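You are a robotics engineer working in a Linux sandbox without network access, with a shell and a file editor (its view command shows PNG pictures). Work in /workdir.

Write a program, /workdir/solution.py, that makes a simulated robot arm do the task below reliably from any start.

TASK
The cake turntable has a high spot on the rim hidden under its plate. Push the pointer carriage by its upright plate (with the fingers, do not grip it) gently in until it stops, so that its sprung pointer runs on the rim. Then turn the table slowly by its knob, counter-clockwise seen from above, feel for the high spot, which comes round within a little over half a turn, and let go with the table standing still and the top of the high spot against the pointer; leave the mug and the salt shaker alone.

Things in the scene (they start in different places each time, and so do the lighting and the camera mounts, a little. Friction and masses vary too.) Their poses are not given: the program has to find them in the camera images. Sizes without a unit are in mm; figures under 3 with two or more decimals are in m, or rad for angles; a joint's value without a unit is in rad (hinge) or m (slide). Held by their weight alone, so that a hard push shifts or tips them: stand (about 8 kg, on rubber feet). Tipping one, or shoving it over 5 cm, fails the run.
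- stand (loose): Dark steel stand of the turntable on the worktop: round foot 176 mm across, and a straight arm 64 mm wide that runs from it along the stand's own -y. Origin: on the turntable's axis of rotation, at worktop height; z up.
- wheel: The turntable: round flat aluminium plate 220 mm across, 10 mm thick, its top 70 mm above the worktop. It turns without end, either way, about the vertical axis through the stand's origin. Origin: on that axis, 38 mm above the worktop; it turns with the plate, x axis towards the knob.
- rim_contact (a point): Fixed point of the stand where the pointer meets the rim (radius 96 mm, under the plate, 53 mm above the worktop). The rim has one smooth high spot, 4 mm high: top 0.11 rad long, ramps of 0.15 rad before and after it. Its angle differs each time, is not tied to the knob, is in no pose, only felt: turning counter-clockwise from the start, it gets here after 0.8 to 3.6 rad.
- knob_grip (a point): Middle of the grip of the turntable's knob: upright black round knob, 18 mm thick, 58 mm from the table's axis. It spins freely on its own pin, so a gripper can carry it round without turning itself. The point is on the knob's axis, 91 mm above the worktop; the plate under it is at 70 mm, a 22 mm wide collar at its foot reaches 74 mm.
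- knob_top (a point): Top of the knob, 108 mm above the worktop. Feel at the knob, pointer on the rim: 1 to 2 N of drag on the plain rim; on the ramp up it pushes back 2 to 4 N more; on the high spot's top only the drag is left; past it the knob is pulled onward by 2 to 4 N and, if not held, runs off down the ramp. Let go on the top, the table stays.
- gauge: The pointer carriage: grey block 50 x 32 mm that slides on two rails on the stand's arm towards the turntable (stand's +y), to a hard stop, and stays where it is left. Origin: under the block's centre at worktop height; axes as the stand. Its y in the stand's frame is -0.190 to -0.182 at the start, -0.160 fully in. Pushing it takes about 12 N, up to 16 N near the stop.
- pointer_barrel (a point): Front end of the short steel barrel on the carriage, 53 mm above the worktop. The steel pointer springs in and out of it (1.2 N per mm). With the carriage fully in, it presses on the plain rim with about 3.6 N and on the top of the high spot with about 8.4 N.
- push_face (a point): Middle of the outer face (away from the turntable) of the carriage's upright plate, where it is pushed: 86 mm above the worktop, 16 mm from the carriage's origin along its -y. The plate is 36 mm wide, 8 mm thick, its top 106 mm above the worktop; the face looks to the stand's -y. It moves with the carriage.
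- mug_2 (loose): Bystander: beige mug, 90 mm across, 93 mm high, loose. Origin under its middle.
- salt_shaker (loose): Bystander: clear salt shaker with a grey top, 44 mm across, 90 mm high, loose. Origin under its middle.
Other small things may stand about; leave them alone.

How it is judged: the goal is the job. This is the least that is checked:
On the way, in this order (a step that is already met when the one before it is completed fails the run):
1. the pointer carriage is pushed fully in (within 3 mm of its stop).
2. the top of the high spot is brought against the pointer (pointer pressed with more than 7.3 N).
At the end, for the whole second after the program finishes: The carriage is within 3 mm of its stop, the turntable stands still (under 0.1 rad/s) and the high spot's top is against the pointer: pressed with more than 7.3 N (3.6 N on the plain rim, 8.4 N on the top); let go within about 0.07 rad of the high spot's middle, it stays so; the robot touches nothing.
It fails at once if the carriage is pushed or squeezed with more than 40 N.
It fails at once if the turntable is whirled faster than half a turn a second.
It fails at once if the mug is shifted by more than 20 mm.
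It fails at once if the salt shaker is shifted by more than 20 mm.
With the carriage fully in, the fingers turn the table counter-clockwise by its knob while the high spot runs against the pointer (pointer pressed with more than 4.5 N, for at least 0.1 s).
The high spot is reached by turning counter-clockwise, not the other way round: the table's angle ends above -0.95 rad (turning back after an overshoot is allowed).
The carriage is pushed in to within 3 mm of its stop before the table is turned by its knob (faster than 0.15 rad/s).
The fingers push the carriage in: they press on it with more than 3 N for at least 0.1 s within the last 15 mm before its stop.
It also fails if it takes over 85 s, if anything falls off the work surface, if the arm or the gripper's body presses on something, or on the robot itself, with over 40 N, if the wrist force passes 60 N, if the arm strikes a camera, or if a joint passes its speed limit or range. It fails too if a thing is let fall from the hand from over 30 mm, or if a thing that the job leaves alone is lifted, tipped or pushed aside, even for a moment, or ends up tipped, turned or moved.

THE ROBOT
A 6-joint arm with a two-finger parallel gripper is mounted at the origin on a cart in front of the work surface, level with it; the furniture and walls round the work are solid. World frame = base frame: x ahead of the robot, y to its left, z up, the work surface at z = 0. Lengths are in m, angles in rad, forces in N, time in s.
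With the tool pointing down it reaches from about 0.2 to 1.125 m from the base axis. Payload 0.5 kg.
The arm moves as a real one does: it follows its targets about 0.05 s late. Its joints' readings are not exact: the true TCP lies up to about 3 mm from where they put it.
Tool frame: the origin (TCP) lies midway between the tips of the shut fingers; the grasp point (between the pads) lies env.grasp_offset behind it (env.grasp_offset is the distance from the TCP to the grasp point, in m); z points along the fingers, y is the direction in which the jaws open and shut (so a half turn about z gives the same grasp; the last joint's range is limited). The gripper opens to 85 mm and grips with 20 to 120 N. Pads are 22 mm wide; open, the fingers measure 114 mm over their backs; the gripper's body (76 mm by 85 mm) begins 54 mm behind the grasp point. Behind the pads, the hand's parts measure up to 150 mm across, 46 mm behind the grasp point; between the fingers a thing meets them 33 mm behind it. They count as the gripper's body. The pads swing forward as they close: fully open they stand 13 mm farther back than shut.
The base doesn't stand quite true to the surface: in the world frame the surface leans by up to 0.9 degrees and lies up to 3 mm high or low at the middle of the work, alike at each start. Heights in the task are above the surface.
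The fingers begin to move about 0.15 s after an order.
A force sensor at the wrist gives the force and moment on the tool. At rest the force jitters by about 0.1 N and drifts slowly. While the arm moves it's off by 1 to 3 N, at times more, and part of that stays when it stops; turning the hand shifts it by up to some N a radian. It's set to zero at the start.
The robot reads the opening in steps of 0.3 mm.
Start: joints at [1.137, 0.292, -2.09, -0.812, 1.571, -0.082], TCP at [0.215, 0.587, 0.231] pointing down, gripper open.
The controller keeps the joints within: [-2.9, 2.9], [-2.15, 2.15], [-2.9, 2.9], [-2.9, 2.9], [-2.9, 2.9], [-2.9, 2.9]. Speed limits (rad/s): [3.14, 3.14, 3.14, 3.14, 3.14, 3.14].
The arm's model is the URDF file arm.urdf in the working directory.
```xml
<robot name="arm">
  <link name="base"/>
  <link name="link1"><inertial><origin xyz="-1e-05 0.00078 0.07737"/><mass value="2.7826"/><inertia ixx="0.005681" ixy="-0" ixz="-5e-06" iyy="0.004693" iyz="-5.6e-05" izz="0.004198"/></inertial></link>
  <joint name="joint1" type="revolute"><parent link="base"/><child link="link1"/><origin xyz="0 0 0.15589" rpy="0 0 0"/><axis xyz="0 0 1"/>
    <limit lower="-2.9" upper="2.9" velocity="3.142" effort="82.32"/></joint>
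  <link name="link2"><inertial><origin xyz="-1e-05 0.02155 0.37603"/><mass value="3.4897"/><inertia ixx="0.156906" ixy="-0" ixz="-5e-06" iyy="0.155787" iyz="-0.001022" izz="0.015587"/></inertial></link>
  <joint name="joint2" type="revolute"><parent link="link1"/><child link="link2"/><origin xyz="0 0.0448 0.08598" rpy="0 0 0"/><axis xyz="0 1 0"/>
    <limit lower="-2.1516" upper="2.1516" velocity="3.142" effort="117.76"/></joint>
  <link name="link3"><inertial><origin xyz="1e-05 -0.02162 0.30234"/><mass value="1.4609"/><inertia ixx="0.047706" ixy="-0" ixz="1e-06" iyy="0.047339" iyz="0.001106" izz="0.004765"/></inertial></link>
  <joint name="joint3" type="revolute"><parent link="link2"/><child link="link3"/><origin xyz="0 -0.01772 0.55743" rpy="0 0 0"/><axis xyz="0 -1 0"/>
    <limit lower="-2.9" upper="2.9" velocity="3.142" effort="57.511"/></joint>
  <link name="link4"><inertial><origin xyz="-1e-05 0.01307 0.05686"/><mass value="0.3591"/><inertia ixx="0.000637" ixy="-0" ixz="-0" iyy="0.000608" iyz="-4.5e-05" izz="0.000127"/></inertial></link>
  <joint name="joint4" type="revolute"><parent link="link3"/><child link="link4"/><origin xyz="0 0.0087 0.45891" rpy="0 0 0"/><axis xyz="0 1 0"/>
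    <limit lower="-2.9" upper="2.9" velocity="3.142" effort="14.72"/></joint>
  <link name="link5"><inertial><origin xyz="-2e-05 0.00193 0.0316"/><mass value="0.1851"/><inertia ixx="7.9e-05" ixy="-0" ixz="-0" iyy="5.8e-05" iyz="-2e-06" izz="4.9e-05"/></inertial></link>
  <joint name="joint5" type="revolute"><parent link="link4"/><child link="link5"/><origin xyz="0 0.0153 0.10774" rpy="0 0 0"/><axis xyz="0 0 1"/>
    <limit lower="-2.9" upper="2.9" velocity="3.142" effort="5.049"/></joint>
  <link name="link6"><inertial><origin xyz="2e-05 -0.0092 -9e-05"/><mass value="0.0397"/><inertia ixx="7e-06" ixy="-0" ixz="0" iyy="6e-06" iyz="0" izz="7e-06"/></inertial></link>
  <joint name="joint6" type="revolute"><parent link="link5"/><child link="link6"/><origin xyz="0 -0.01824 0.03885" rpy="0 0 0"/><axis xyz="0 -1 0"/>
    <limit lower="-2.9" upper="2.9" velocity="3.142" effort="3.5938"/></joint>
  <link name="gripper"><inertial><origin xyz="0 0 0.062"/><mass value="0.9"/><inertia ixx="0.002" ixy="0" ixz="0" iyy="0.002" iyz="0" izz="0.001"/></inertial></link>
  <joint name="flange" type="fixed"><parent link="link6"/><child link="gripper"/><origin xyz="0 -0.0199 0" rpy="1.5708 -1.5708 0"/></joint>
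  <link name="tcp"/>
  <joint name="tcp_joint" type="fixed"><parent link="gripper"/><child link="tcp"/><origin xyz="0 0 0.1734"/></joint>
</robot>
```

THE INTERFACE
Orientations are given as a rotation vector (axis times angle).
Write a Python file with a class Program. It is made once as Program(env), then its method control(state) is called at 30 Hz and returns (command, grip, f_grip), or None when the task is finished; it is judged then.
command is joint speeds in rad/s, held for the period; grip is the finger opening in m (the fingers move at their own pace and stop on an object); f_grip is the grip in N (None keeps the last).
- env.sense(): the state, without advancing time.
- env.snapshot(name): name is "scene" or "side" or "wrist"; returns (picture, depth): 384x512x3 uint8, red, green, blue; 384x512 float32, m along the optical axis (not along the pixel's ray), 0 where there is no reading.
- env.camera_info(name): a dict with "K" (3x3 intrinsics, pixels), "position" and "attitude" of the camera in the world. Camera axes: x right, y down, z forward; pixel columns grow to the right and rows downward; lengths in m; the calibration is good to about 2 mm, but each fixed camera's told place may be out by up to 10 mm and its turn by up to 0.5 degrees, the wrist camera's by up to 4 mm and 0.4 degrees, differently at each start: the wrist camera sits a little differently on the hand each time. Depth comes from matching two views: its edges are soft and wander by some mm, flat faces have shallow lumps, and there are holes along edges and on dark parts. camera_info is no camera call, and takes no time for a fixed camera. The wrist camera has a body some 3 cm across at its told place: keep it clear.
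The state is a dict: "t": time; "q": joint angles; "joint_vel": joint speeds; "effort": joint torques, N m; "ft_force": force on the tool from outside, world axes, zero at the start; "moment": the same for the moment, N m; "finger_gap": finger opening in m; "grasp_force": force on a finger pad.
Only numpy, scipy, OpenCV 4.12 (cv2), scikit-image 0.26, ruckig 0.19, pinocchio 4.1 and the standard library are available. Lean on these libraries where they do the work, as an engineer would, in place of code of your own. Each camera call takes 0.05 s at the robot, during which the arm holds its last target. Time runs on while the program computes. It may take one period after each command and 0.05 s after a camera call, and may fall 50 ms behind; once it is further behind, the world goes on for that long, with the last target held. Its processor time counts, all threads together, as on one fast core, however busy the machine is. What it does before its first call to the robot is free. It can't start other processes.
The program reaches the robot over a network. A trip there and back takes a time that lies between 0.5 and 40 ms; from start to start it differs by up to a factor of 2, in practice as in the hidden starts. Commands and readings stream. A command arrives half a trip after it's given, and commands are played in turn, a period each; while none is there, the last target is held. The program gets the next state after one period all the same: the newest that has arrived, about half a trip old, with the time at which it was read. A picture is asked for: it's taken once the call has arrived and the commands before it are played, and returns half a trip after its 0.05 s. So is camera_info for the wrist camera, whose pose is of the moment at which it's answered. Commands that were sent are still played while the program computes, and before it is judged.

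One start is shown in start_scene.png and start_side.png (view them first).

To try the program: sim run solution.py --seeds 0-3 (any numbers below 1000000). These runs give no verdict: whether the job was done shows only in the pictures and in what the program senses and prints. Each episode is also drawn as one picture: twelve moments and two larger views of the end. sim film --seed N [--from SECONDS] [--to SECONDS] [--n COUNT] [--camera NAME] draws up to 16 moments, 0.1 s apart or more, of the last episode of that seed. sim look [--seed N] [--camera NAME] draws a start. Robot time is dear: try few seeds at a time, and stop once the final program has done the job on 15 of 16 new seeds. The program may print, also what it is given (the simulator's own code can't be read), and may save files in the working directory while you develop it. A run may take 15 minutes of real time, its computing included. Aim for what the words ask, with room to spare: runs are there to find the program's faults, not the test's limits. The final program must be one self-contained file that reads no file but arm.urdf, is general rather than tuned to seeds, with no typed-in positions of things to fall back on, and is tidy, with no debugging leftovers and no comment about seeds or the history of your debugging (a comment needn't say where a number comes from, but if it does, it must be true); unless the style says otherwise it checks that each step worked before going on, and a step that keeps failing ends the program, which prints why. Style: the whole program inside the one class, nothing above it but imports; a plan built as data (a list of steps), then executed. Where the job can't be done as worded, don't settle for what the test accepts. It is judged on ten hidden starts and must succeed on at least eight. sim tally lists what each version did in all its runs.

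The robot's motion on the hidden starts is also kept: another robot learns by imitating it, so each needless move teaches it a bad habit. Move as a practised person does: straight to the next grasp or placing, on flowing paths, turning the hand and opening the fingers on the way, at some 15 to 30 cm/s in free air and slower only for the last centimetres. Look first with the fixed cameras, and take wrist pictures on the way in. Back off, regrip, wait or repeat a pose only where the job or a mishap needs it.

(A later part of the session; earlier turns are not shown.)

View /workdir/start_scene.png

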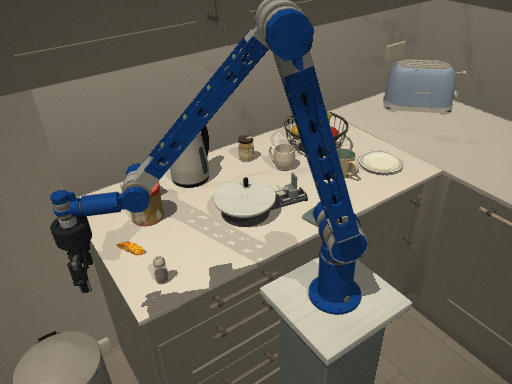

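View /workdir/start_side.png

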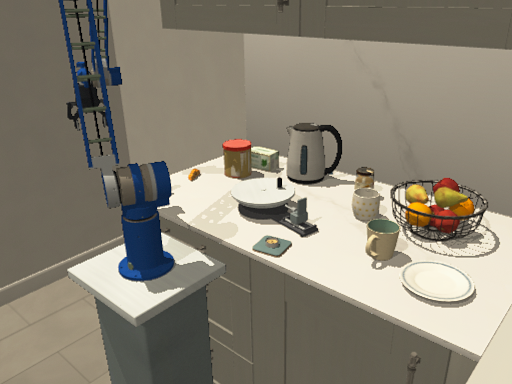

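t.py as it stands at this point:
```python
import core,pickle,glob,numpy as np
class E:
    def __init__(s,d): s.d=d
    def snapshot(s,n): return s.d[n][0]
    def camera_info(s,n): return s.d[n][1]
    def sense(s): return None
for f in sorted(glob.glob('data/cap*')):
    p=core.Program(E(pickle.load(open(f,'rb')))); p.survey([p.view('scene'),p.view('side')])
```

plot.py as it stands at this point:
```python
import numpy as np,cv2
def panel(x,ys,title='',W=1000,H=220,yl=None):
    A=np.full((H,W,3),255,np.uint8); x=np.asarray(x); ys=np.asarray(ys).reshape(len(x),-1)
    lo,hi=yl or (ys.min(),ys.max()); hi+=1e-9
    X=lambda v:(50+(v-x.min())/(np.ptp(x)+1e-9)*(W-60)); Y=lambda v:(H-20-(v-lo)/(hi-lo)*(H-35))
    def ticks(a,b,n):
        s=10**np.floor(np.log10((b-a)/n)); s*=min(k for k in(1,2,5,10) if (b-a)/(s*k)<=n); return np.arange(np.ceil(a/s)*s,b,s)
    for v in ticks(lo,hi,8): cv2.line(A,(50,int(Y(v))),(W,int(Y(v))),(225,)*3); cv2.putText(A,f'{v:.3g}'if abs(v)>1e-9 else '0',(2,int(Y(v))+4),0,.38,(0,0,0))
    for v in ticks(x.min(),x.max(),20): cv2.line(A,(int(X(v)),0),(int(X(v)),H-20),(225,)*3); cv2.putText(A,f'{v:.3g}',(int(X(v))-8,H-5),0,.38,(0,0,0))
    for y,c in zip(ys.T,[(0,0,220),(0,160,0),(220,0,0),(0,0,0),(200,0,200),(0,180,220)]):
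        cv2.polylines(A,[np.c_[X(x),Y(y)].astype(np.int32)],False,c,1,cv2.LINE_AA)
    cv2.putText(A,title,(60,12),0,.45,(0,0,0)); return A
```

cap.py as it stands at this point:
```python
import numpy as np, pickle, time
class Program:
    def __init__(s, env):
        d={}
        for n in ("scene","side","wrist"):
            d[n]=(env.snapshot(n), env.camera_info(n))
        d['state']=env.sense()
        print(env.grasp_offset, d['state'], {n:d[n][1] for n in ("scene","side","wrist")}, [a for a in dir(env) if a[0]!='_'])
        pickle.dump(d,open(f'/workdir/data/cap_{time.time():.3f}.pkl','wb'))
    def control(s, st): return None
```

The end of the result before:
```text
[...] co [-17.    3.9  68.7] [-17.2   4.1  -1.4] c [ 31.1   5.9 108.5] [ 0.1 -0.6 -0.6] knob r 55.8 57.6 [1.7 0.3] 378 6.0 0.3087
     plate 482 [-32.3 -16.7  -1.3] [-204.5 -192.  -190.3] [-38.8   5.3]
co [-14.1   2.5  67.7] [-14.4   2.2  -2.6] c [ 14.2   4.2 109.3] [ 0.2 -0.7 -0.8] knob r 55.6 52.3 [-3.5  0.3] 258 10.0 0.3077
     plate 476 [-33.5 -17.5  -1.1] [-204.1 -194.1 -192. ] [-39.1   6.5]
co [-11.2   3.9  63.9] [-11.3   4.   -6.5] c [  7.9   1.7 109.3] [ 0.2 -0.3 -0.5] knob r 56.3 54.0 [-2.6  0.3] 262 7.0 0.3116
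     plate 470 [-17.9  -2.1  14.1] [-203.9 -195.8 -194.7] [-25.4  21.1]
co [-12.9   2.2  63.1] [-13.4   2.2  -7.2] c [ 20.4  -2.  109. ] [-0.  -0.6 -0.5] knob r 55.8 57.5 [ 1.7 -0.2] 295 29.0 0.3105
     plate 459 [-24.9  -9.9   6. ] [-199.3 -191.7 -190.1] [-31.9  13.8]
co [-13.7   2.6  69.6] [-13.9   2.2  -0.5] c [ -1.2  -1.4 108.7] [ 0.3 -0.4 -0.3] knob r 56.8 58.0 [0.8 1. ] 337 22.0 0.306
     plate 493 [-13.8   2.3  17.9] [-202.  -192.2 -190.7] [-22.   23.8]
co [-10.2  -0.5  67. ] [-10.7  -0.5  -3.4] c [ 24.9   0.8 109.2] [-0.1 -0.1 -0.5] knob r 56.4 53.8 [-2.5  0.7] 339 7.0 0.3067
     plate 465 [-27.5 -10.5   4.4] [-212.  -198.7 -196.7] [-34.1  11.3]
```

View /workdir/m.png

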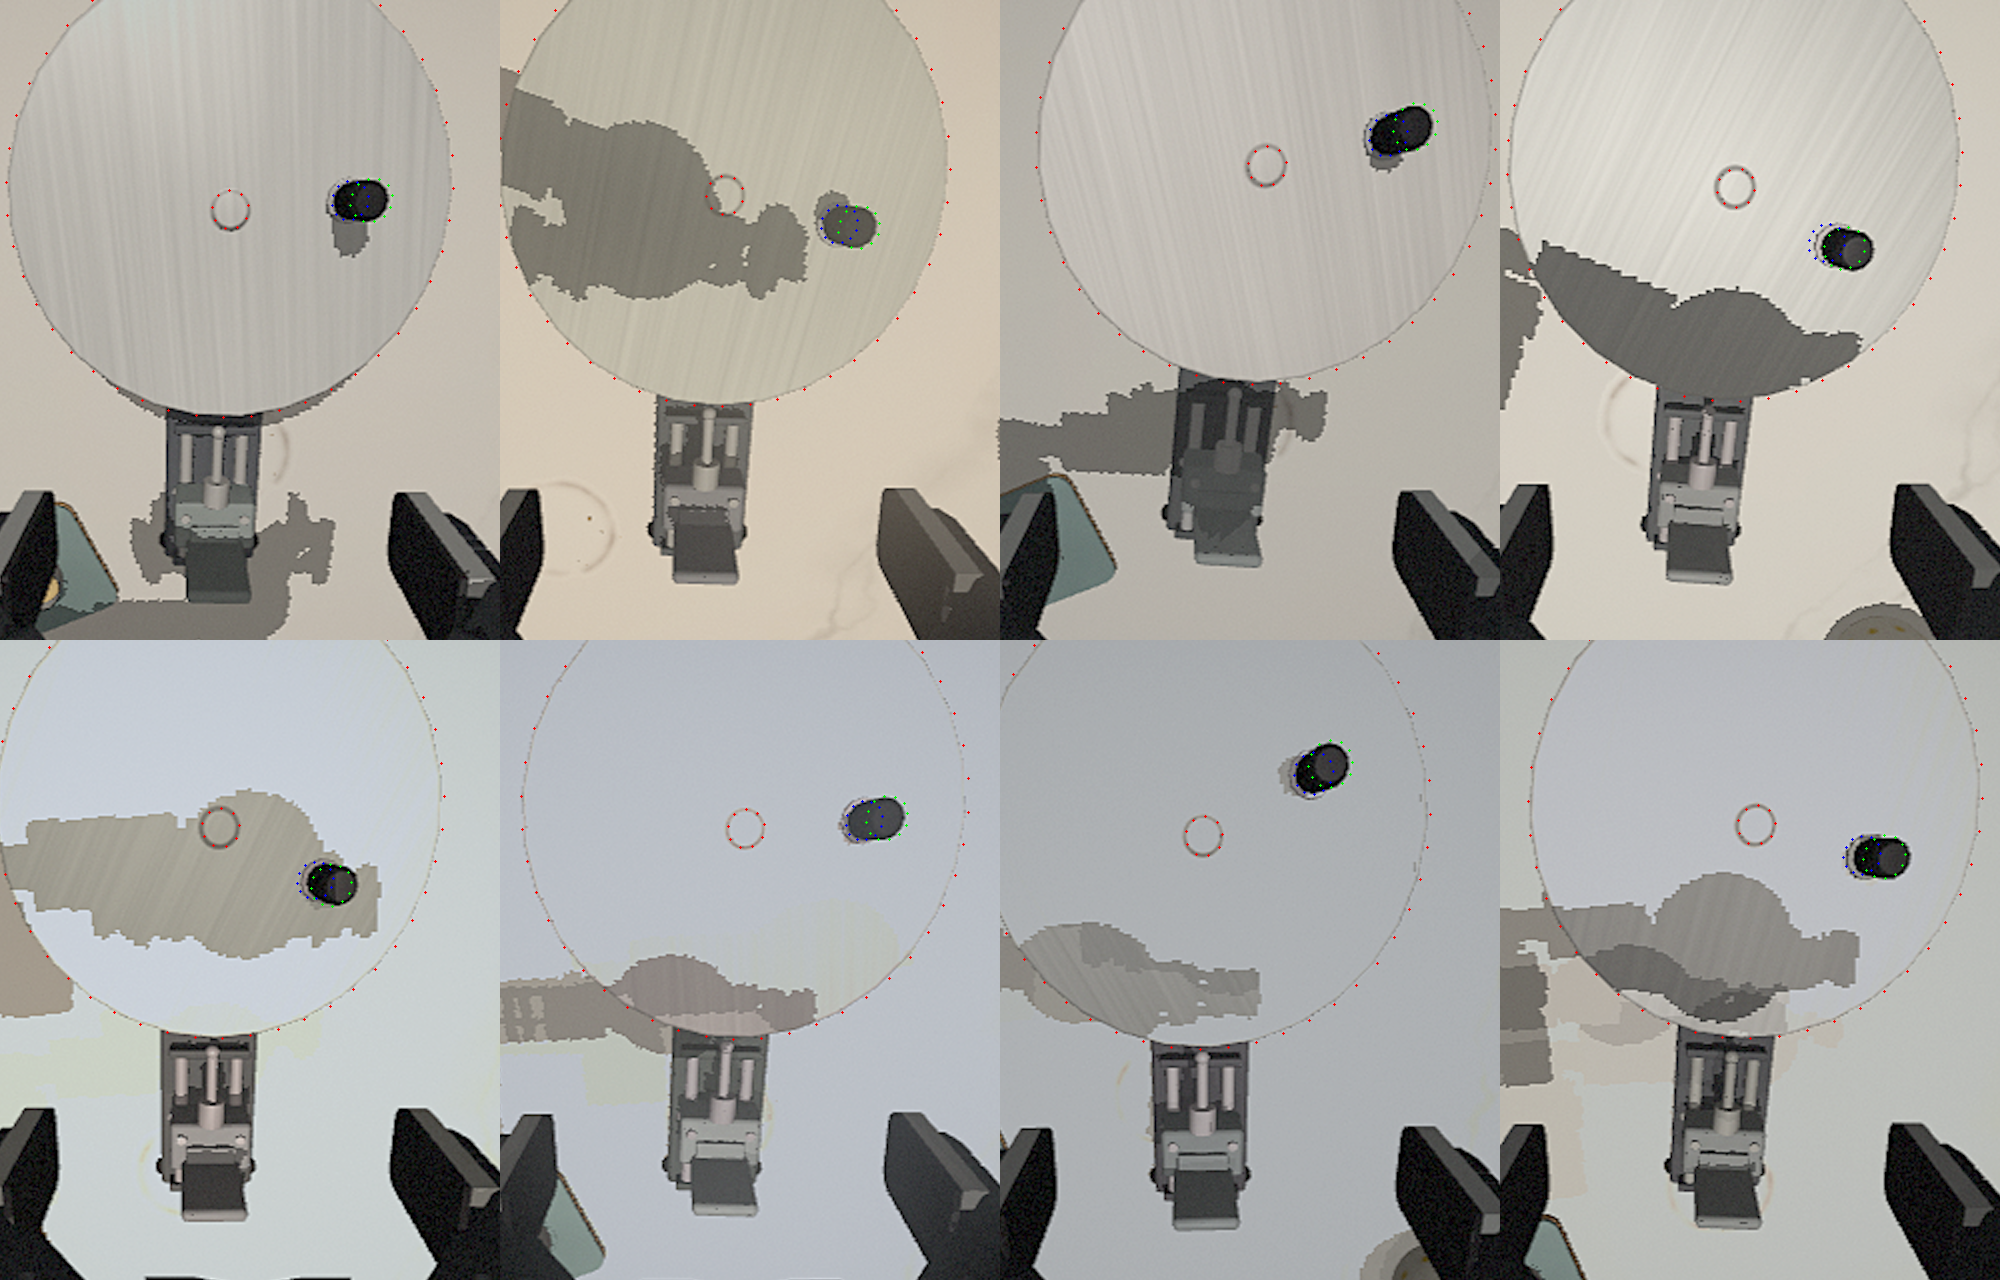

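```bash
cd /workdir; cat > solution.py <<'E'
import cv2
import numpy as np
import pinocchio as pin
from scipy.ndimage import uniform_filter1d
from scipy.optimize import least_squares
from scipy.spatial.transform import Rotation


class Program:
    """Pushes the pointer carriage in, then turns the table until its high spot is on the pointer."""

    class StepFailed(Exception):
        """A step's check did not hold; the message says why."""

    DT = 1 / 30
    UP = np.array([0.0, 0.0, 1.0])

    PLATE_RADIUS, PLATE_TOP = 0.110, 0.070
    KNOB_ORBIT, KNOB_WIDTH, KNOB_TOP = 0.058, 0.018, 0.108
    UPRIGHT_WIDTH, UPRIGHT_THICK = 0.036, 0.008
    FACE_AT_STOP = -0.176
    RAMP, TOP = 0.15, 0.11

    PAD_HALF_WIDTH = 0.011
    OPEN, AROUND_KNOB, GRIP_FORCE = 0.085, 0.044, 25.0
    FREE_SPEED, NEAR_SPEED, ACCEL = 0.28, 0.08, 0.7
    PUSH_SPEED, STOP_FORCE = 0.025, 23.0
    WORK_HEIGHT = 0.082

    def __init__(self, env):
        self.env = env
        self.model = pin.buildModelFromUrdf("arm.urdf")
        self.data = self.model.createData()
        self.tcp = self.model.getFrameId("tcp")
        self.opening = self.OPEN
        self.forces = []
        self.plan = [
            ("find the turntable", self.survey),
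            ("look at it closely", self.inspect),
            ("push the carriage in", self.push_carriage),
            ("take the knob", self.take_knob),
            ("turn to the high spot", self.turn),
            ("let go", self.let_go),
        ]
        self.commands = self.execute()

    def control(self, state):
        self.state = state
        self.forces.append(np.array(state["ft_force"]))
        return next(self.commands, None)

    def execute(self):
        self.q = np.array(self.state["q"])
        start = self.pose(self.q)
        self.target = start.translation
        self.yaw = np.arctan2(start.rotation[1, 0], start.rotation[0, 0])
        for name, step in self.plan:
            self.phase = name
            try:
                yield from step() or ()
            except self.StepFailed as why:
                print(f"Could not {name}: {why}")
                return

    def survey(self):
        self.centre, self.heading = self.locate_stand([self.view("scene"), self.view("side")])

    def inspect(self):
        over = self.centre - 0.08 * self.direction(self.heading) + 0.15 * self.UP
        yield from self.glide([over], self.heading)
        yield from self.hold(0.07)
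        self.measure(self.view("wrist"))

    def push_carriage(self):
        self.opening = 0.0
        touch = self.face - self.PAD_HALF_WIDTH
        yield from self.glide([self.on_stand(touch - 0.016, 0.15), self.on_stand(touch - 0.016, self.WORK_HEIGHT),
                               self.on_stand(touch - 0.008, self.WORK_HEIGHT)], self.heading, end_speed=self.PUSH_SPEED)
        inward = self.on_stand(1, 0) - self.on_stand(0, 0)
        zero = self.force(6)
        while True:
            push = -(self.force(2) - zero) @ inward
            togo = (self.on_stand(self.FACE_AT_STOP - self.PAD_HALF_WIDTH, self.WORK_HEIGHT) - self.position()) @ inward
            if push > self.STOP_FORCE or togo < -0.012:
                break
            speed = np.clip(0.004 + (togo - 0.002) * 1.5, 0.008, self.PUSH_SPEED)
            yield self.command(self.target + inward * speed * self.DT)
        print("push", push, togo)

    def take_knob(self):
        inward = self.direction(self.heading)
        grip = self.on_plate(self.knob_angle, self.WORK_HEIGHT)
        yaw = self.yaw + self.wrap(2 * (self.knob_angle + np.pi / 2 - self.yaw)) / 2
        back = self.target - 0.014 * inward
        self.opening = self.AROUND_KNOB
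        yield from self.glide([back, back + 0.07 * self.UP, grip + 0.065 * self.UP, grip], yaw)
        self.opening = 0.0
        yield from self.hold(0.15)
        self.zero = self.force(4)
        for _ in range(25):
            outward = self.direction(self.knob_angle)
            yield self.command(self.target + outward * np.clip((self.force(1) - self.zero) @ outward * 0.001, -0.015, 0.015) * self.DT)
        print("gap", self.state["finger_gap"], self.state["grasp_force"], (self.target - grip) * 1e3)

    def turn(self):
        angle = self.knob_angle
        self.shift = self.target - self.on_plate(angle, self.WORK_HEIGHT)
        rate = 0.0
        while angle < self.knob_angle + 4.0:
            rate = min(rate + 1.0 * self.DT, 0.3)
            angle += rate * self.DT
            outward = self.direction(angle)
            load = self.force(2) - self.zero
            self.shift += np.clip(0.0005 * (outward * (load @ outward) + self.UP * load[2]), -0.005, 0.005) * self.DT
            self.angle = angle
            yield self.command(self.on_plate(angle, self.WORK_HEIGHT) + self.shift)

    def let_go(self):
        yield from self.hold(0.2)
        self.opening = self.AROUND_KNOB
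        yield from self.hold(0.4)
        yield from self.glide([self.target + 0.07 * self.UP], self.yaw)

    # ---- geometry

    @staticmethod
    def wrap(angle):
        return (angle + np.pi) % (2 * np.pi) - np.pi

    @staticmethod
    def direction(angle):
        return np.array([np.cos(angle), np.sin(angle), 0.0])

    def above_worktop(self, offset, height):
        return self.centre + offset + (offset[:2] @ self.slope + height - self.PLATE_TOP) * self.UP

    def on_stand(self, y, height):
        return self.above_worktop(y * self.direction(self.heading), height)

    def on_plate(self, angle, height):
        return self.above_worktop(self.KNOB_ORBIT * self.direction(angle), height)

    # ---- motion

    def pose(self, q):
        pin.framesForwardKinematics(self.model, self.data, q)
        return self.data.oMf[self.tcp].copy()

    def position(self):
        return self.pose(np.array(self.state["q"])).translation

    def force(self, samples):
        return np.mean(self.forces[-samples:], axis=0)

    def command(self, target, yaw=None):
        self.target = np.array(target)
        self.yaw = self.yaw if yaw is None else yaw
        c, s = np.cos(self.yaw), np.sin(self.yaw)
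        goal = pin.SE3(np.array([[c, s, 0], [s, -c, 0], [0, 0, -1]]), self.target)
        q = self.q.copy()
        for _ in range(3):
            error = pin.log6(self.pose(q).actInv(goal)).vector
            jacobian = pin.computeFrameJacobian(self.model, self.data, q, self.tcp)
            q += np.linalg.solve(jacobian.T @ jacobian + 1e-6 * np.eye(6), jacobian.T @ error)
        speeds = np.clip((q - self.q) / self.DT, -2.0, 2.0)
        self.q += speeds * self.DT
        return speeds, self.opening, self.GRIP_FORCE

    def hold(self, seconds):
        for _ in range(round(seconds / self.DT)):
            yield self.command(self.target)

    def glide(self, waypoints, yaw, end_speed=0.0):
        corners = np.array([self.target, *waypoints])
        legs = np.diff(corners, axis=0)
        lengths = np.linalg.norm(legs, axis=1)
        room = lengths / 2
        room[[0, -1]] = 0.95 * lengths[[0, -1]]
        u = np.linspace(0, 1, 100)[:, None]
        pieces = [corners[:1]]
        for i in range(1, len(legs)):
            before, after = (legs[k] / lengths[k] * min(room[k], 0.035) for k in (i - 1, i))
            pieces.append(corners[i] - (1 - u) ** 2 * before + u ** 2 * after)
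        path = np.vstack(pieces + [corners[-1:]])
        along = np.r_[0, np.cumsum(np.linalg.norm(np.diff(path, axis=0), axis=1))]
        s = np.linspace(0, along[-1], 400)
        path = np.column_stack([np.interp(s, along, axis) for axis in path.T])
        bend = np.linalg.norm(np.gradient(np.gradient(path, s, axis=0), s, axis=0), axis=1)
        limit = np.minimum(self.FREE_SPEED ** 2, self.ACCEL / (bend + 1e-6))
        limit[[0, -1]] = 0.0, end_speed ** 2
        speed = np.sqrt((limit + 2 * self.ACCEL * np.abs(s[:, None] - s)).min(axis=1))
        times = np.r_[0, np.cumsum(2 * np.diff(s) / (speed[1:] + speed[:-1]))]
        ticks = np.linspace(0, times[-1], int(np.ceil(times[-1] / self.DT)) + 1)[1:]
        start, turn = self.yaw, self.wrap(yaw - self.yaw)
        for t in ticks:
            here = np.interp(t, times, s)
            share = (1 - np.cos(np.pi * t / times[-1])) / 2
            yield self.command([np.interp(here, s, axis) for axis in path.T], start + turn * share)

    # ---- vision

    def view(self, name):
        picture, depth = self.env.snapshot(name)
        info = self.env.camera_info(name)
        return {"grey": picture.mean(axis=2), "depth": depth, "K": np.array(info["K"]),
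                "position": np.array(info["position"]),
                "rotation": Rotation.from_rotvec(info["attitude"]).as_matrix()}

    @staticmethod
    def cloud(view):
        rows, columns = np.nonzero(view["depth"] > 0)
        rays = np.column_stack([columns, rows, np.ones(len(rows))]) @ (view["rotation"] @ np.linalg.inv(view["K"])).T
        return rays * view["depth"][rows, columns, None] + view["position"], view["grey"][rows, columns]

    @staticmethod
    def project(view, points):
        local = (points - view["position"]) @ view["rotation"]
        return (local @ view["K"].T / local[..., 2:])[..., :2].astype(np.float32), local[..., 2]

    def locate_stand(self, views):
        cell = 0.005
        grid = np.stack(np.meshgrid(np.arange(0.15, 1.0, cell), np.arange(-0.7, 0.7, cell), [self.PLATE_TOP]), -1)[:, :, 0]
        level = np.zeros(grid.shape[:2], np.float32)
        for view in views:
            pixels, expected = self.project(view, grid)
            depth = cv2.remap(view["depth"], pixels[..., 0], pixels[..., 1], cv2.INTER_NEAREST)
            height_error = (view["position"][2] - self.PLATE_TOP) * (1 - depth / expected)
            level += (np.abs(height_error) < 0.022) / len(views)
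        radius = np.hypot(*np.mgrid[-28:29, -28:29]) * cell
        disc, ring = radius < self.PLATE_RADIUS, (radius > 0.115) & (radius < 0.14)
        match = cv2.filter2D(level, -1, disc / disc.sum() - ring / ring.sum())
        if match.max() < 0.35:
            raise self.StepFailed("the fixed cameras show no round plate of the right size and height")
        centre = grid[np.unravel_index(match.argmax(), match.shape)]

        points, grey = (np.concatenate(part) for part in zip(*map(self.cloud, views)))
        radius = np.hypot(*(points - centre)[:, :2].T)
        near = (radius > 0.125) & (radius < 0.23) & (points[:, 2] > -0.025) & (points[:, 2] < 0.125)
        points, grey, radius = points[near], grey[near], radius[near]
        bearing = np.arctan2(centre[1] - points[:, 1], centre[0] - points[:, 0])

        def count(chosen):
            bins = np.histogram(bearing[chosen], 180, (-np.pi, np.pi))[0]
            return uniform_filter1d(bins.astype(float), 9, mode="wrap")

        dark_arm = count((grey < 0.5 * np.median(grey)) & (points[:, 2] < 0.05))
        carriage = count((points[:, 2] > 0.04) & (radius > 0.15) & (radius < 0.21))
        score = dark_arm * carriage
        if score.max() < 25:
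            raise self.StepFailed("the fixed cameras show no carriage beside the plate")
        self.dbg = (match.max(), score)
        return centre, -np.pi + (score.argmax() + 0.5) * 2 * np.pi / len(score)

    def measure(self, view):
        points = self.cloud(view)[0] - self.centre
        points = points[np.hypot(points[:, 0], points[:, 1]) < 0.28]
        xy, z = points[:, :2], points[:, 2]
        radius = np.hypot(*xy.T)
        basis = np.column_stack([xy, np.ones(len(xy))])
        flat = (radius < 0.09) & (np.abs(z) < 0.015)
        for _ in range(3):
            if flat.sum() < 3000:
                raise self.StepFailed("the wrist camera does not see the plate")
            plane = np.linalg.lstsq(basis[flat], z[flat], rcond=None)[0]
            height = z - basis @ plane + self.PLATE_TOP
            flat = (radius < 0.09) & (np.abs(height - self.PLATE_TOP) < 0.003)

        top = np.flatnonzero((np.abs(height - self.PLATE_TOP) < 0.006) & (radius < 0.15))
        top = top[np.argsort(-radius[top])]
        sectors = np.floor(np.arctan2(xy[top, 1], xy[top, 0]) / 0.05)
        edge = top[np.unique(sectors, return_index=True)[1]]
        pixels = self.project(view, points[edge] + self.centre)[0]
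        edge = edge[((pixels > 4) & (pixels < np.array(view["depth"].shape[::-1]) - 5)).all(axis=1)]
        circle = least_squares(lambda c: np.hypot(*(xy[edge] - c[:2]).T) - c[2], [0, 0, self.PLATE_RADIUS],
                               loss="soft_l1", f_scale=0.001).x
        if abs(circle[2] - self.PLATE_RADIUS) > 0.004:
            raise self.StepFailed("the plate's edge does not fit a circle of its size")
        self.centre = self.centre + np.r_[circle[:2], circle[:2] @ plane[:2] + plane[2]]
        self.slope = plane[:2]
        xy = xy - circle[:2]

        knob = xy[(np.abs(np.hypot(*xy.T) - self.KNOB_ORBIT) < 0.02) & (np.abs(height - self.KNOB_TOP) < 0.01)]
        if len(knob) < 30 or abs(np.hypot(*knob.mean(axis=0)) - self.KNOB_ORBIT) > 0.006:
            raise self.StepFailed("the wrist camera does not see the knob")
        self.knob_angle = np.arctan2(*knob.mean(axis=0)[::-1])

        y, x = (xy @ self.direction(self.heading + turn)[:2] for turn in (0, np.pi / 2))
        upright = (height > 0.085) & (height < 0.115) & (y < -0.15) & (y > -0.22) & (np.abs(x) < 0.06)
        if upright.sum() < 60:
            raise self.StepFailed("the wrist camera does not see the carriage's upright plate")
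        left, right = np.percentile(x[upright], [3, 97])
        if abs(right - left - self.UPRIGHT_WIDTH) > 0.012:
            raise self.StepFailed("what stands on the stand's arm is not as wide as the upright plate")
        middle = (left + right) / 2, np.median(y[upright])
        self.heading += np.arctan(middle[0] / middle[1]) * 1.0
        self.face = -np.hypot(*middle) - self.UPRIGHT_THICK + 0.001
E
cat > mk.py <<'E'
import sys
src=open('solution.py').read().replace('class Program:','class Base:')
src+='''
import pickle,time
class Program(Base):
    def __init__(s,env):
        s.log=[];s.pics=[];s.phase='';super().__init__(env)
    def view(s,n):
        v=super().view(n); s.pics.append(dict(v,grey=v['grey'].astype(np.uint8),name=n)); return v
    def control(s,st):
        c=super().control(st)
        s.log.append(dict(st,pos=s.position(),target=s.target.copy(),**{k:np.copy(getattr(s,k)) for k in ('phase','angle','shift','zero','yaw','rate') if hasattr(s,k)}))
        if c is None:
            f=f'data/r_{time.time():.3f}.pkl'; print(f)
            pickle.dump((s.log,s.pics,{k:v for k,v in vars(s).items() if k in('centre','heading','slope','knob_angle','face','feel')}),open('/workdir/'+f,'wb'))
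        return c
'''
open('dev.py','w').write(src)
E
cat > t.py <<'E'
import solution,pickle,glob,numpy as np,time
class E:
    def __init__(s,d): s.d=dict(zip(('scene','side','wrist'),d))
    def snapshot(s,n): return s.d[n][0]
    def camera_info(s,n): return s.d[n][1]
for f in sorted(glob.glob('data/v_*')):
    p=solution.Program(E(pickle.load(open(f,'rb'))[1])); t=time.process_time(); p.survey(); t1=time.process_time(); h=p.heading; c=p.centre; p.measure(p.view('wrist'))
    s=p.dbg[1]; s2=np.roll(s,-s.argmax())[18:-18].max()
    print(round(h,3),round(p.heading,3),(p.centre-c).round(3),round(p.face,4),round(p.knob_angle,2),round(s.max()),round(s2),round(t1-t,3),round(time.process_time()-t1,3))
E
python3 t.py
```

```text
1.309 1.318 [ 0.011 -0.011 -0.005] -0.2044 -0.16 2163 0 0.5 0.427
1.868 1.834 [ 0.01   0.002 -0.003] -0.1993 0.07 1394 345 0.336 0.397
1.344 1.272 [ 0.031  0.006 -0.002] -0.2006 0.01 1969 0 0.383 0.384
1.693 1.61 [ 0.014  0.004 -0.002] -0.2026 -0.38 1883 0 0.401 0.382
1.414 1.43 [ 0.008  0.002 -0.006] -0.2032 -0.6 2313 479 0.42 0.368
1.344 1.31 [ 0.02  -0.002 -0.007] -0.1993 -0.16 2286 0 0.414 0.399
1.449 1.491 [-0.001 -0.001 -0.   ] -0.1995 0.39 2114 0 0.425 0.379
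1.449 1.4 [ 0.025  0.001 -0.003] -0.2061 -0.37 2111 78 0.417 0.4
```

```bash
cd /workdir; OMP_NUM_THREADS=1 OPENBLAS_NUM_THREADS=1 python3 t.py | head -3; python3 mk.py; sim run dev.py --seeds 0-1
```

```text
1.309 1.318 [ 0.011 -0.011 -0.005] -0.2044 -0.16 2163 0 0.139 0.074
1.868 1.834 [ 0.01   0.002 -0.003] -0.1993 0.07 1394 345 0.091 0.072
1.344 1.272 [ 0.031  0.006 -0.002] -0.2006 0.01 1969 0 0.085 0.079
seed 0: ran (26.25 s)
  peaks (forces smoothed over 0.04 s; joint_speed as a share of its limit): {'wrist_N': 31.16, 'joint_speed': 0.24}
  printed:
    push 23.449966061350693 -0.0013879735741390811
    gap 0.017056 24.06663371133618 [-5.4521205  -0.03022477  0.        ]
    data/r_1799215889.178.pkl
seed 1: ran (25.88 s)
  peaks (forces smoothed over 0.04 s; joint_speed as a share of its limit): {'wrist_N': 29.01, 'joint_speed': 0.31}
  printed:
    push 23.431437047299816 -0.0014180340835963593
    gap 0.017056 24.482194329611957 [-0.85963862 -0.05747828  0.        ]
    data/r_1799215887.183.pkl
seed 0 drawn, picture: /workdir/pics/film_14_0.png
seed 1 drawn, picture: /workdir/pics/film_14_1.png
2 run
```

```bash
cd /workdir; cat > a.py <<'E'
import pickle,sys,numpy as np,cv2
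from plot import *
o=[]
for f in sys.argv[1:]:
    L,pics,V=pickle.load(open(f,'rb'))
    g=lambda k,S:np.array([l[k] for l in S])
    S=[l for l in L if str(l['phase']).startswith(('push','take'))]
    o.append(panel(g('t',S),g('ft_force',S),'F',W=1400))
    o.append(panel(g('t',S),np.c_[(g('pos',S)-g('pos',S)[-1])*1e3,g('finger_gap',S)*1e3],'pos',W=1400,H=160))
    S=[l for l in L if str(l['phase']).startswith('turn')][1:]
    rel=g('pos',S)-V['centre']-g('shift',S); a=np.unwrap(np.arctan2(rel[:,1],rel[:,0])); F=g('ft_force',S)-S[0]['zero']; M=g('moment',S)
    t=np.c_[-np.sin(a),np.cos(a),0*a]; r=np.c_[np.cos(a),np.sin(a),0*a]
    o.append(panel(a-a[0],np.c_[-(F*t).sum(1),(F*r).sum(1),F[:,2],-(M*r).sum(1)/.16],'resist,rad,z,moment',W=1400,H=300))
    o.append(panel(a-a[0],np.c_[(g('shift',S)-S[0]['shift'])*1e3,(g('angle',S)-a)*58],'shift,lag',W=1400,H=140))
cv2.imwrite('m.png',np.vstack(o))
E
python3 a.py data/r_1799215889.178.pkl data/r_1799215887.183.pkl
```

View /workdir/m.png

View /workdir/pics/film_14_0.png

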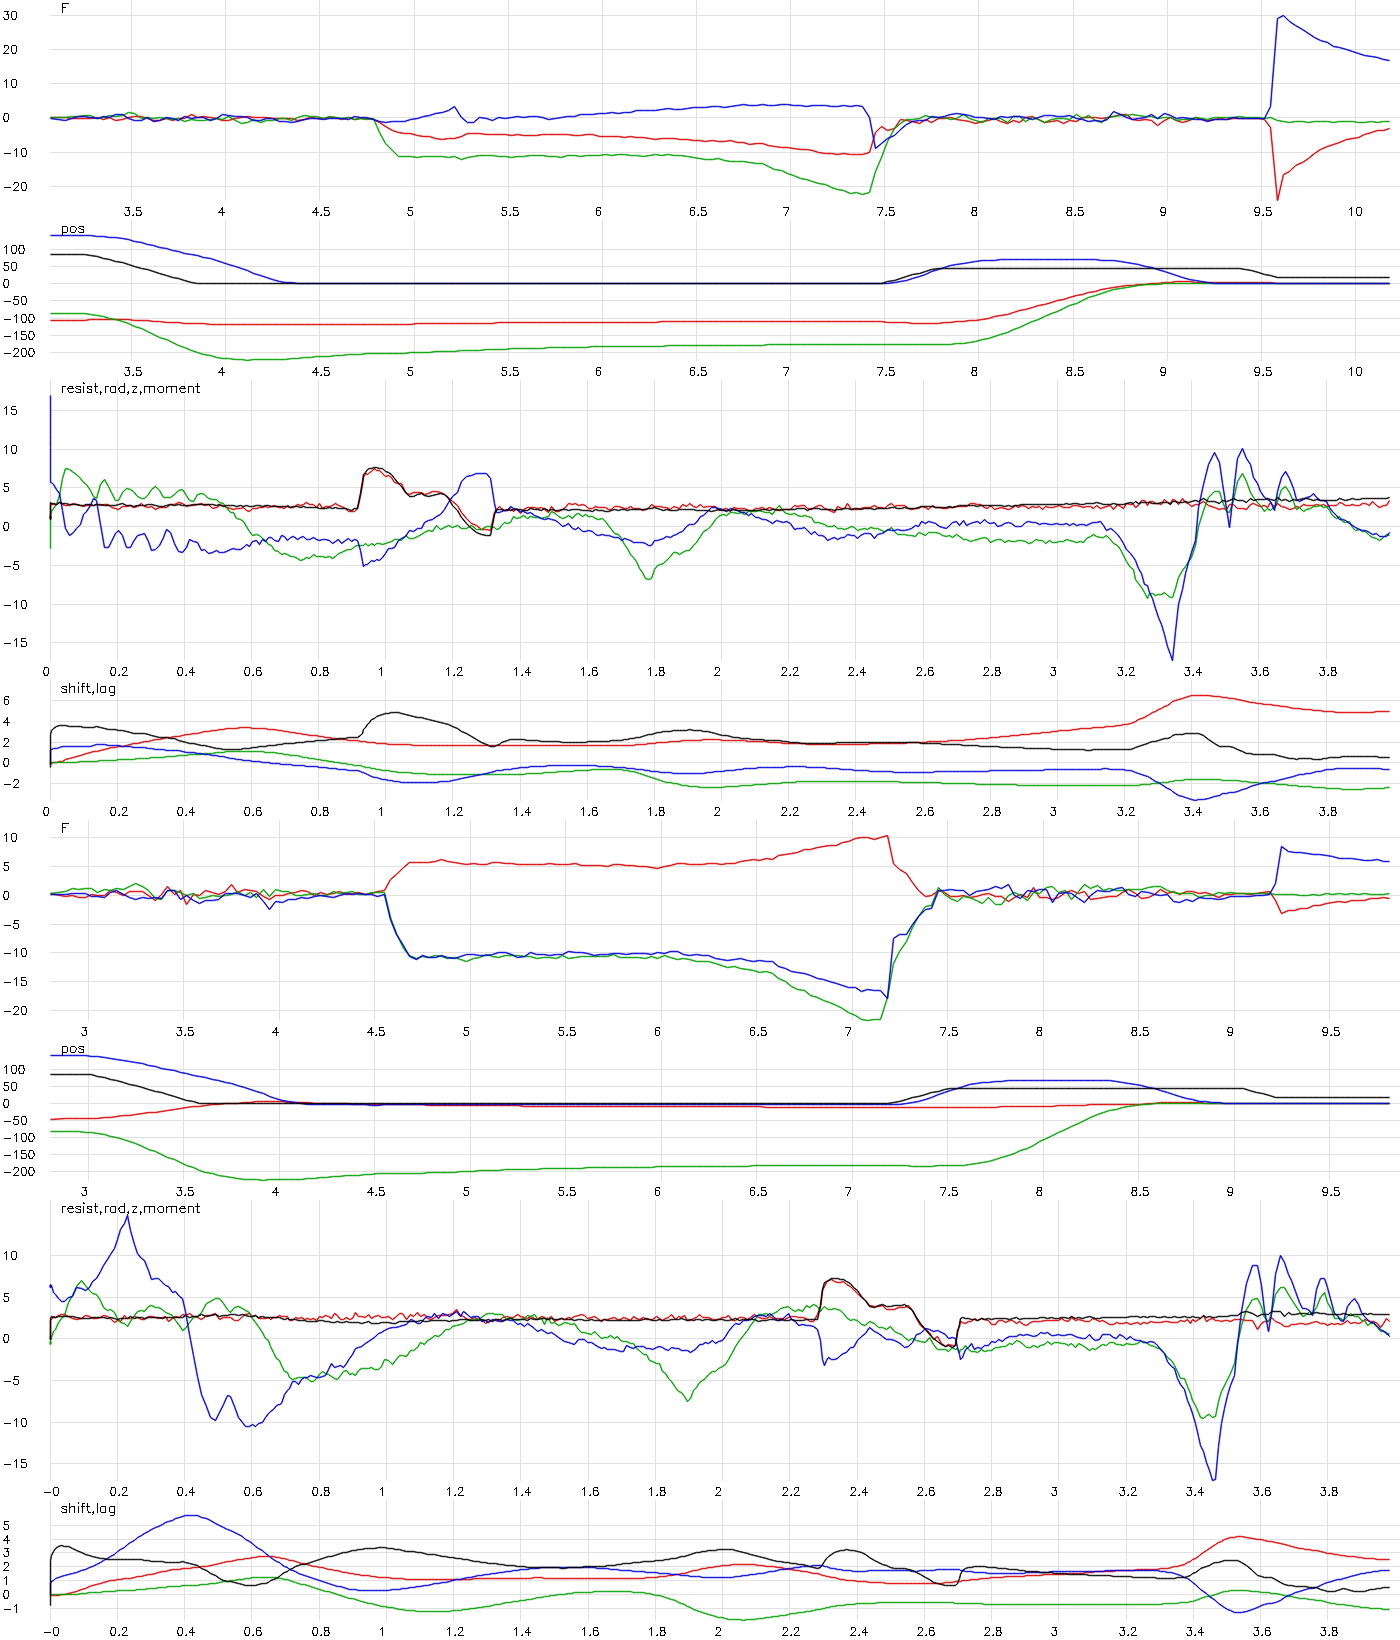

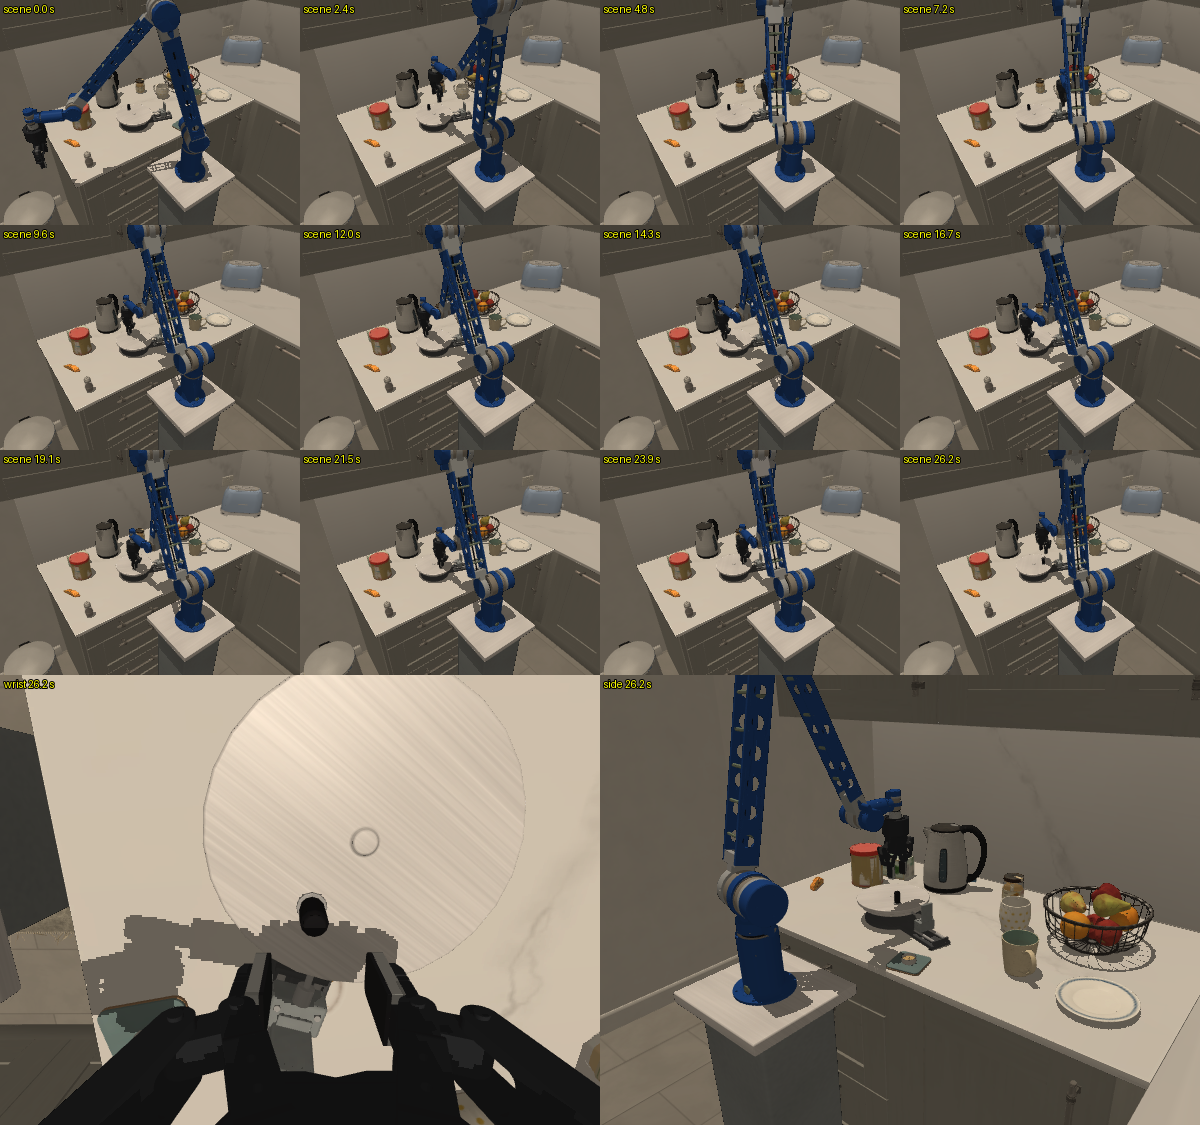

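```bash
cd /workdir; cat > b.py <<'E'
import pickle,sys,numpy as np,cv2
from plot import *
o=[]
for f in sys.argv[1:]:
    L,pics,V=pickle.load(open(f,'rb'))
    g=lambda k,S:np.array([l[k] for l in S])
    u=np.array([np.cos(V['heading']),np.sin(V['heading']),0])
    S=[l for l in L if str(l['phase']).startswith(('push'))][40:]
    y=(g('pos',S)-V['centre'])@u*1e3
    o.append(panel(g('t',S),np.c_[-g('ft_force',S)@u,g('effort',S)[:,3:5]],'push,eff4,eff5',W=1400))
    o.append(panel(y,-g('ft_force',S)@u,'F vs y, face %.1f'%(V['face']*1e3),W=1400))
    S=[l for l in L if str(l['phase']).startswith(('take'))]
    o.append(panel(g('t',S),(g('pos',S)-g('target',S))*1e3,'err',W=1400,yl=(-6,6)))
    w=pics[2]; print(w['depth'][255,165:190].round(3), w['depth'][255,350:375].round(3))
cv2.imwrite('m.png',np.vstack(o))
E
python3 b.py data/r_1799215889.178.pkl data/r_1799215887.183.pkl
python3 - <<'E'
import pickle,glob,numpy as np,solution
from scipy.spatial.transform import Rotation
p=solution.Program(None)
for f in sorted(glob.glob('data/v_*')):
    L,pics,c0,h0=pickle.load(open(f,'rb'))
    (im,depth),info,st=pics[2]
    w=dict(grey=im.mean(2),depth=depth,K=info['K'],position=info['position'],rotation=Rotation.from_rotvec(info['attitude']).as_matrix())
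    P=p.cloud(w)[0]; T=p.pose(st['q']); P=(P-T.translation)@T.rotation
    m=(P[:,2]>-.05)&(P[:,2]<0)&(abs(P[:,0])<.03)&(abs(P[:,1])<.08)
    l,r=P[m&(P[:,1]<0)],P[m&(P[:,1]>0)]
    print(c0,len(l),len(r),((np.median(l,0)+np.median(r,0))/2*1e3).round(1),((np.percentile(l[:,1],90)+np.percentile(r[:,1],10))/2*1e3).round(1),(np.percentile(P[m][:,0],90)*1e3).round(1),(np.percentile(P[m][:,2],99)*1e3).round(1))
E
```

View /workdir/m.png

```text
[0.    0.    0.    0.143 0.131 0.13  0.129 0.131 0.13  0.13  0.13  0.13
 0.13  0.13  0.129 0.13  0.13  0.132 0.132 0.135 0.137 0.139 0.141 0.165
 0.   ] [0.415 0.415 0.416 0.414 0.414 0.    0.333 0.218 0.158 0.142 0.141 0.138
 0.138 0.136 0.134 0.133 0.132 0.131 0.129 0.129 0.129 0.129 0.129 0.13
 0.13 ]
[0.13  0.129 0.13  0.129 0.13  0.129 0.129 0.13  0.132 0.133 0.134 0.137
 0.138 0.141 0.154 0.    0.    0.407 0.414 0.414 0.414 0.414 0.414 0.413
 0.414] [0.165 0.144 0.14  0.14  0.139 0.137 0.136 0.134 0.132 0.131 0.131 0.129
 0.129 0.128 0.13  0.129 0.128 0.129 0.129 0.128 0.129 0.129 0.129 0.128
 0.132]
[0.475 0.03  0.07 ] 1839 2254 [  4.4  -0.3 -35.3] 0.4 8.5 -6.9
[0.48 0.11 0.07] 1900 2205 [  5.9  -3.  -34.9] -2.8 10.2 -7.8
[0.465 0.01  0.07 ] 1671 2219 [  5.2   0.7 -36.1] 1.2 9.9 -7.4
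[0.465 0.01  0.07 ] 1754 2033 [  7.3  -0.2 -35.8] 0.0 11.9 -7.4
[0.495 0.095 0.07 ] 1531 2276 [  9.8   0.2 -34.2] 0.8 14.3 -6.4
[0.485 0.055 0.07 ] 1789 2262 [  8.1  -0.3 -33.4] -0.1 12.4 -7.6
[0.495 0.03  0.07 ] 1769 2220 [  6.7   0.9 -36.9] 1.1 11.8 -7.5
[0.47  0.105 0.07 ] 1820 1973 [  7.1  -1.5 -35.1] -1.3 11.6 -7.4
```

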